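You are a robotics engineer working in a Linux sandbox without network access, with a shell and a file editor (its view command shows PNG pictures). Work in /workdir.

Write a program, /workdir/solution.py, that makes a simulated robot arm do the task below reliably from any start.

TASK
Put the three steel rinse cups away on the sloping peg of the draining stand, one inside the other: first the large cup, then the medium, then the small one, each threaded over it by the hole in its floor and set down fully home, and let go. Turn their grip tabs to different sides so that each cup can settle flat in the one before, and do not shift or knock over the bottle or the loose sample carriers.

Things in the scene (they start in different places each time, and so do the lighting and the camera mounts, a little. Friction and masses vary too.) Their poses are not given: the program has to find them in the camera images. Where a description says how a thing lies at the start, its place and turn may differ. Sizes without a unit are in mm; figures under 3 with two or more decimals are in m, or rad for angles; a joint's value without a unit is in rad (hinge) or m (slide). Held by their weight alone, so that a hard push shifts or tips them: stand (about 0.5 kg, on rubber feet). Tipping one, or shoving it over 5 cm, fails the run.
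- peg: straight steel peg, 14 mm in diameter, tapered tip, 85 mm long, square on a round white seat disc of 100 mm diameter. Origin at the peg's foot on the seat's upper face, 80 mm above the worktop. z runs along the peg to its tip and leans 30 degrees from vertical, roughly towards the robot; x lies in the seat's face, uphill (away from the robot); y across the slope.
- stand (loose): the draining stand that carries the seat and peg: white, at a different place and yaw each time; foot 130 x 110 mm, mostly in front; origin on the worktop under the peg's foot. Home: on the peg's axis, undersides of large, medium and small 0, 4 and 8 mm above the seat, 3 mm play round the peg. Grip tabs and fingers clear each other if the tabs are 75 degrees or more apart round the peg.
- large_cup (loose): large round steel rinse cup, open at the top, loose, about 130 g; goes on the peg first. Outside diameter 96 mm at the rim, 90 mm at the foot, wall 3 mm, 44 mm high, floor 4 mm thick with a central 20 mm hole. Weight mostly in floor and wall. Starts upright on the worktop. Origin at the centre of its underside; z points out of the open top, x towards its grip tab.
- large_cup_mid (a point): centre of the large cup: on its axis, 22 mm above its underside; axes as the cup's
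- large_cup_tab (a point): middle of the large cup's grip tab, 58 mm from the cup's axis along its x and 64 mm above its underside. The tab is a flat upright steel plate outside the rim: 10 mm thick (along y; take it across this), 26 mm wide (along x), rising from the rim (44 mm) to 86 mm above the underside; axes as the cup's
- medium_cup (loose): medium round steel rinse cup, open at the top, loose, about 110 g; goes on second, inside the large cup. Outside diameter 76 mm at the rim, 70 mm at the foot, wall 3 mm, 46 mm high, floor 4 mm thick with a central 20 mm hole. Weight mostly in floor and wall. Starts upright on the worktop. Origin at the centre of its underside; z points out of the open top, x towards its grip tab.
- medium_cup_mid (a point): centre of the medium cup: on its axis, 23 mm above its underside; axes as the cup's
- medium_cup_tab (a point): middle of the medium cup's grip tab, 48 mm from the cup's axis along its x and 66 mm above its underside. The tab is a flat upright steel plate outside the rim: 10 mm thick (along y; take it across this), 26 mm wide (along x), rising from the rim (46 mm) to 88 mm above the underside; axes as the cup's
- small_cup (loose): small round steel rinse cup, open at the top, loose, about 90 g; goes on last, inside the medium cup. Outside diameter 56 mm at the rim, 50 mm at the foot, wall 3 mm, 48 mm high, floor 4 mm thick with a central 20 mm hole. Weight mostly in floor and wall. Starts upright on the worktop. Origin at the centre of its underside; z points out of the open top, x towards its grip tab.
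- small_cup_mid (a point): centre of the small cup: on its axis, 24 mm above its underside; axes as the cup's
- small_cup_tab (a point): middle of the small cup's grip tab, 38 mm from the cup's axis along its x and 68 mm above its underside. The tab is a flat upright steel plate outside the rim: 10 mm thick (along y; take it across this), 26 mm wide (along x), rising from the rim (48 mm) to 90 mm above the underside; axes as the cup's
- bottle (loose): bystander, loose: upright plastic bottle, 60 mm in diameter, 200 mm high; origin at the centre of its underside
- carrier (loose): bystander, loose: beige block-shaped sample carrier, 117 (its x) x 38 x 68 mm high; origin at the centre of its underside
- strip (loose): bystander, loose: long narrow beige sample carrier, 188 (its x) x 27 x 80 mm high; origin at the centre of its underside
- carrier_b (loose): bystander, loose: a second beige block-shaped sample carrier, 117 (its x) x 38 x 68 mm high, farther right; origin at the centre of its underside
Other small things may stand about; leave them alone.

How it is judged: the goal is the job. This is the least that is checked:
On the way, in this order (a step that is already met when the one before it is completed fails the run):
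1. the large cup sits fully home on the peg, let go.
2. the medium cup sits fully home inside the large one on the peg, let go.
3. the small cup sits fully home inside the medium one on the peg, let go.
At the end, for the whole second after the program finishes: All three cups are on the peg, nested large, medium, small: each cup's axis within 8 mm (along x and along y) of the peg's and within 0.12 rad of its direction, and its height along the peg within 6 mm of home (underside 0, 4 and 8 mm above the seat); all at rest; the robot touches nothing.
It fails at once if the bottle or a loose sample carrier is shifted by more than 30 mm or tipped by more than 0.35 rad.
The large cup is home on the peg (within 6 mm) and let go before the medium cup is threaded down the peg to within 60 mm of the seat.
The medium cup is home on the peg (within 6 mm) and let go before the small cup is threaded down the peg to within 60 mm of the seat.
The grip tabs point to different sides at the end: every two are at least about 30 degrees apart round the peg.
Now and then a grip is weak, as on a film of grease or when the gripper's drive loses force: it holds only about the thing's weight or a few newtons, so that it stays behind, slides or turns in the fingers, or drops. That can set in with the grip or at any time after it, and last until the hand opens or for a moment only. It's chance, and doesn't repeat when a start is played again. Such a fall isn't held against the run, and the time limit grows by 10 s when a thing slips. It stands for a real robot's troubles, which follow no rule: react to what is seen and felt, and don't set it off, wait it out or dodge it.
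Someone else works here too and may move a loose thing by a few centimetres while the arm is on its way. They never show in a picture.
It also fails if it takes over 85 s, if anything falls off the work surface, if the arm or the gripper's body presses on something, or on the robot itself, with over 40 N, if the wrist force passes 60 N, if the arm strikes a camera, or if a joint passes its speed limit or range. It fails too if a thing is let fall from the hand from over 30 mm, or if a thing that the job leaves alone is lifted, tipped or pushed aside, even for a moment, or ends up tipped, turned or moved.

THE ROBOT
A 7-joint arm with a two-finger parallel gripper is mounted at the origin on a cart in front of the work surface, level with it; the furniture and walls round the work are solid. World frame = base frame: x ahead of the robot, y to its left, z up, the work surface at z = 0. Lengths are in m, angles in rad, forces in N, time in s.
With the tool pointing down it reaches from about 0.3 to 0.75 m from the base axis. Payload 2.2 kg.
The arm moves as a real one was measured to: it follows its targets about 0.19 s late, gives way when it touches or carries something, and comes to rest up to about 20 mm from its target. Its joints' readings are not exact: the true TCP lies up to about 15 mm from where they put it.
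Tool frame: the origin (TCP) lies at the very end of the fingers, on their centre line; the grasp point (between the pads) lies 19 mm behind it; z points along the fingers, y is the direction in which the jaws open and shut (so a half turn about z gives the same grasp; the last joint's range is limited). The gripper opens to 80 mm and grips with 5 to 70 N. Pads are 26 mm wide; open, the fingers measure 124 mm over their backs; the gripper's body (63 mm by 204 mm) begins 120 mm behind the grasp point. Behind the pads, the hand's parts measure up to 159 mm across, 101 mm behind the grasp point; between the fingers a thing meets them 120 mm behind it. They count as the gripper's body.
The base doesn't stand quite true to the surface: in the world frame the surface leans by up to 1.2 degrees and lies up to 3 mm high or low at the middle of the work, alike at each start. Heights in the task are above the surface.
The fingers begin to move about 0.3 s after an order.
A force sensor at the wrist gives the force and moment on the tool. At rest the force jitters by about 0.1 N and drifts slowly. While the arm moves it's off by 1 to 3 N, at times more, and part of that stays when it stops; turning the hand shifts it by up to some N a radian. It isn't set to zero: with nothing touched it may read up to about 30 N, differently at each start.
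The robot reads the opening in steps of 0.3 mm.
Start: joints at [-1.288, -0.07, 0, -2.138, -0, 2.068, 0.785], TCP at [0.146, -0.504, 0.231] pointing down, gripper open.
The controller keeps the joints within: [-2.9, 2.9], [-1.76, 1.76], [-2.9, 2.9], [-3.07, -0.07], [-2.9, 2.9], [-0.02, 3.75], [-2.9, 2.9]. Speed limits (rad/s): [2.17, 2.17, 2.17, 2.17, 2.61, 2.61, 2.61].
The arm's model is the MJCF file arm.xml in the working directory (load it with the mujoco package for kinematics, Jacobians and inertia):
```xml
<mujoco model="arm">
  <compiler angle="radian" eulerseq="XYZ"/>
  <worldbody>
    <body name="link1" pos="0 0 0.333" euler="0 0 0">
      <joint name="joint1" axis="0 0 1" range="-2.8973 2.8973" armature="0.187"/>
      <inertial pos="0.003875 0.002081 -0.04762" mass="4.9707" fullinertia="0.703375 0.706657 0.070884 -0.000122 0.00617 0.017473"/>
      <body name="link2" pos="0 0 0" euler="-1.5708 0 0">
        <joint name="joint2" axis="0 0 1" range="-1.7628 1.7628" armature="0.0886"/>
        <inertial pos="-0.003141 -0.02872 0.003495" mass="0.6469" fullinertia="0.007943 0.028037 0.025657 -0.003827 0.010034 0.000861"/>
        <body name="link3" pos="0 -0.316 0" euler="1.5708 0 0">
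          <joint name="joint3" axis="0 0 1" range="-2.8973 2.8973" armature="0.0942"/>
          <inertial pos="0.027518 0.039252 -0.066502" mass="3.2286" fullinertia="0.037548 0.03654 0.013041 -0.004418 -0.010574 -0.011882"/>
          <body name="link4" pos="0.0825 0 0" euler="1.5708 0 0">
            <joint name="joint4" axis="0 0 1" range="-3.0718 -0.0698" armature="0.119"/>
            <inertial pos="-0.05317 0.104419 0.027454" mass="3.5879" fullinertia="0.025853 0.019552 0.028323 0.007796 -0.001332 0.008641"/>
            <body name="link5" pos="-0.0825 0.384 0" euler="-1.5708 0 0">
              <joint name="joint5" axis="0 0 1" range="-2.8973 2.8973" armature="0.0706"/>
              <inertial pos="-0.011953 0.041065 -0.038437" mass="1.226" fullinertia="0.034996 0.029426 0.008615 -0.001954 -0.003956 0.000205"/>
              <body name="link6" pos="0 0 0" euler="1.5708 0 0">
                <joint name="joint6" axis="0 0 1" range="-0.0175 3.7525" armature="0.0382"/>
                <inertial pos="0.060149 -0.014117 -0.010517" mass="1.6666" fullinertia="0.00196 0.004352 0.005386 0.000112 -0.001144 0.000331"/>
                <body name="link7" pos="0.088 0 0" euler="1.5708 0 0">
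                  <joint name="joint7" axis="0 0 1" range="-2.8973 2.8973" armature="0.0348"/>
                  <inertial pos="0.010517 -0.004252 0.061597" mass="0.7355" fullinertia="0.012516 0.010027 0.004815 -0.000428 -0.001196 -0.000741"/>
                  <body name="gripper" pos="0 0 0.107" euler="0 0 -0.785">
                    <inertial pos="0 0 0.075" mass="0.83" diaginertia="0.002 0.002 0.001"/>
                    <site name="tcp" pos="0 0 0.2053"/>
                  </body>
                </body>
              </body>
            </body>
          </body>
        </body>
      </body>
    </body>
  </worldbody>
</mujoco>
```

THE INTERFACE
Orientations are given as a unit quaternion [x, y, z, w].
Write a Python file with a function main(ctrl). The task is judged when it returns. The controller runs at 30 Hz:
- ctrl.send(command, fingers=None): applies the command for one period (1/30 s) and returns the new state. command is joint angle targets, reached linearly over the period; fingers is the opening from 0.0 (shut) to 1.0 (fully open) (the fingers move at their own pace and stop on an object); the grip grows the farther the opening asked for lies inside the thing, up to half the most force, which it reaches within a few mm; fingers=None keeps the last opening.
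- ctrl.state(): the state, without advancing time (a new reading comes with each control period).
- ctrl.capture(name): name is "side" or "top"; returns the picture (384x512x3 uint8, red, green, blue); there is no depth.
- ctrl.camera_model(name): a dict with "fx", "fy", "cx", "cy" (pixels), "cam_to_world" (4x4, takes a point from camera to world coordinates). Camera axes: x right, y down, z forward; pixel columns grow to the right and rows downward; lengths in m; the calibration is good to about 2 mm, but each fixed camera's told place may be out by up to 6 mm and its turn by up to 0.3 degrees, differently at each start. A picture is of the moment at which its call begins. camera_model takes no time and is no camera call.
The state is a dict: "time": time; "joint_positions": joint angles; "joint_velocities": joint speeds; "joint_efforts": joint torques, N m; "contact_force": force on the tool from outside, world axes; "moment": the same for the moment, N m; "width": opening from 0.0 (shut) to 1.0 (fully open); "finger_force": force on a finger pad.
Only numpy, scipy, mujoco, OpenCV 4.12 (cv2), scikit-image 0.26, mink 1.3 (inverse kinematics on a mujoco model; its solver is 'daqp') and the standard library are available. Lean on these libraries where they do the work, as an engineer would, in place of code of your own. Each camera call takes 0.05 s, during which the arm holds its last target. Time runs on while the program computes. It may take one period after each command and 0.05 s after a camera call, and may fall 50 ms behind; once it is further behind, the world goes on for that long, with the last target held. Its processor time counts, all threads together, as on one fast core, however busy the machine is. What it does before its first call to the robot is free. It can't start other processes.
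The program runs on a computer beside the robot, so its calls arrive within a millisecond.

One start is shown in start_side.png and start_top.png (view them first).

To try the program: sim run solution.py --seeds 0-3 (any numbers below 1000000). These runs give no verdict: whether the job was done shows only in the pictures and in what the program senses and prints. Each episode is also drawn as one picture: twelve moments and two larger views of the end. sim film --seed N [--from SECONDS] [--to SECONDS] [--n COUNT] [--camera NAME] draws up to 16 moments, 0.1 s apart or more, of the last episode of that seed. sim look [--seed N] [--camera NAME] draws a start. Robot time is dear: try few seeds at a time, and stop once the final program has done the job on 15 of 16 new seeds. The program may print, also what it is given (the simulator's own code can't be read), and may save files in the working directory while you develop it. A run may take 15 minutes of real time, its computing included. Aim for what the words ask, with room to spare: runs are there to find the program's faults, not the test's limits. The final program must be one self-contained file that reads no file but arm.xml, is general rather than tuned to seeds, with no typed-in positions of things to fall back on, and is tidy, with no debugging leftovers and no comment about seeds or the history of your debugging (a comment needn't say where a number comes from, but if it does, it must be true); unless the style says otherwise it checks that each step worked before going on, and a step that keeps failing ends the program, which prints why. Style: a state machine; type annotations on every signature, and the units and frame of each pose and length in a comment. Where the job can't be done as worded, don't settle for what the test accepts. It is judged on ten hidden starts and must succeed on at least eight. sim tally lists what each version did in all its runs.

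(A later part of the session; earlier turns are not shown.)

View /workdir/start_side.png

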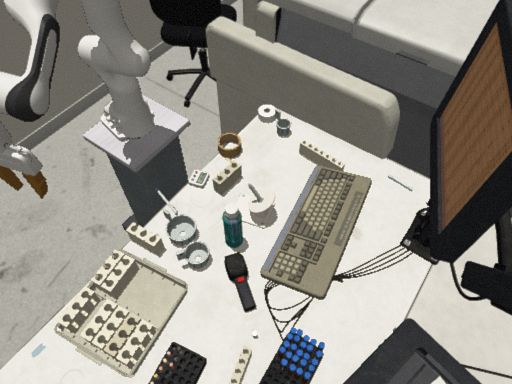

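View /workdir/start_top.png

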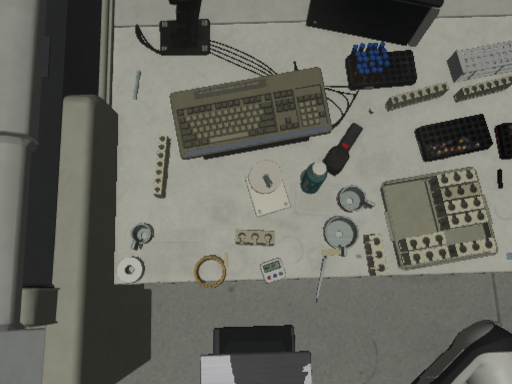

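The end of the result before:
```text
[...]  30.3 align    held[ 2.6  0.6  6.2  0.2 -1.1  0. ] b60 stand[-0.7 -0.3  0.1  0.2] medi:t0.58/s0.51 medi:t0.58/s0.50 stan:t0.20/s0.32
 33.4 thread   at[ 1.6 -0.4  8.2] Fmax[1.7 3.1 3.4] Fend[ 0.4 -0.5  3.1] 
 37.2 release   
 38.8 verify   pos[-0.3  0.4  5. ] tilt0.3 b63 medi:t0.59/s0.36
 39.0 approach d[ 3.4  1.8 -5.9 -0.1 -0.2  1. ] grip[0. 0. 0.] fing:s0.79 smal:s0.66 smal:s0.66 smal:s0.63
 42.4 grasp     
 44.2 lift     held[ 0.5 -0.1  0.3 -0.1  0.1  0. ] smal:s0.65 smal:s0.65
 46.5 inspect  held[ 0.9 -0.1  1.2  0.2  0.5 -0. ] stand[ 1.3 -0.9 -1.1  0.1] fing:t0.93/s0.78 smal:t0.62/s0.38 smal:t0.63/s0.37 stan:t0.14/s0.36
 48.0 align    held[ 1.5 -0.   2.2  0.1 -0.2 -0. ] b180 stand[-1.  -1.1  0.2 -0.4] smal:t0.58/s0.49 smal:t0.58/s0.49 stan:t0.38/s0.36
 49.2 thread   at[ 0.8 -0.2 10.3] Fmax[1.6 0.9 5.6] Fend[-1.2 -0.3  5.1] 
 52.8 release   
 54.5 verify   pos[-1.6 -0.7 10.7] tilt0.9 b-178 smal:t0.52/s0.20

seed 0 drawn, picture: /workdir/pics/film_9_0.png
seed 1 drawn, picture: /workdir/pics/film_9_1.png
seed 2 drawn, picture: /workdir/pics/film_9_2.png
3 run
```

```bash
cd /workdir; python show.py 321843 19 60; cp pics/p.png pics/p2.png; python show.py 336109 26 70
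```

View /workdir/pics/film_9_1.png

View /workdir/pics/p.png

View /workdir/pics/p2.png

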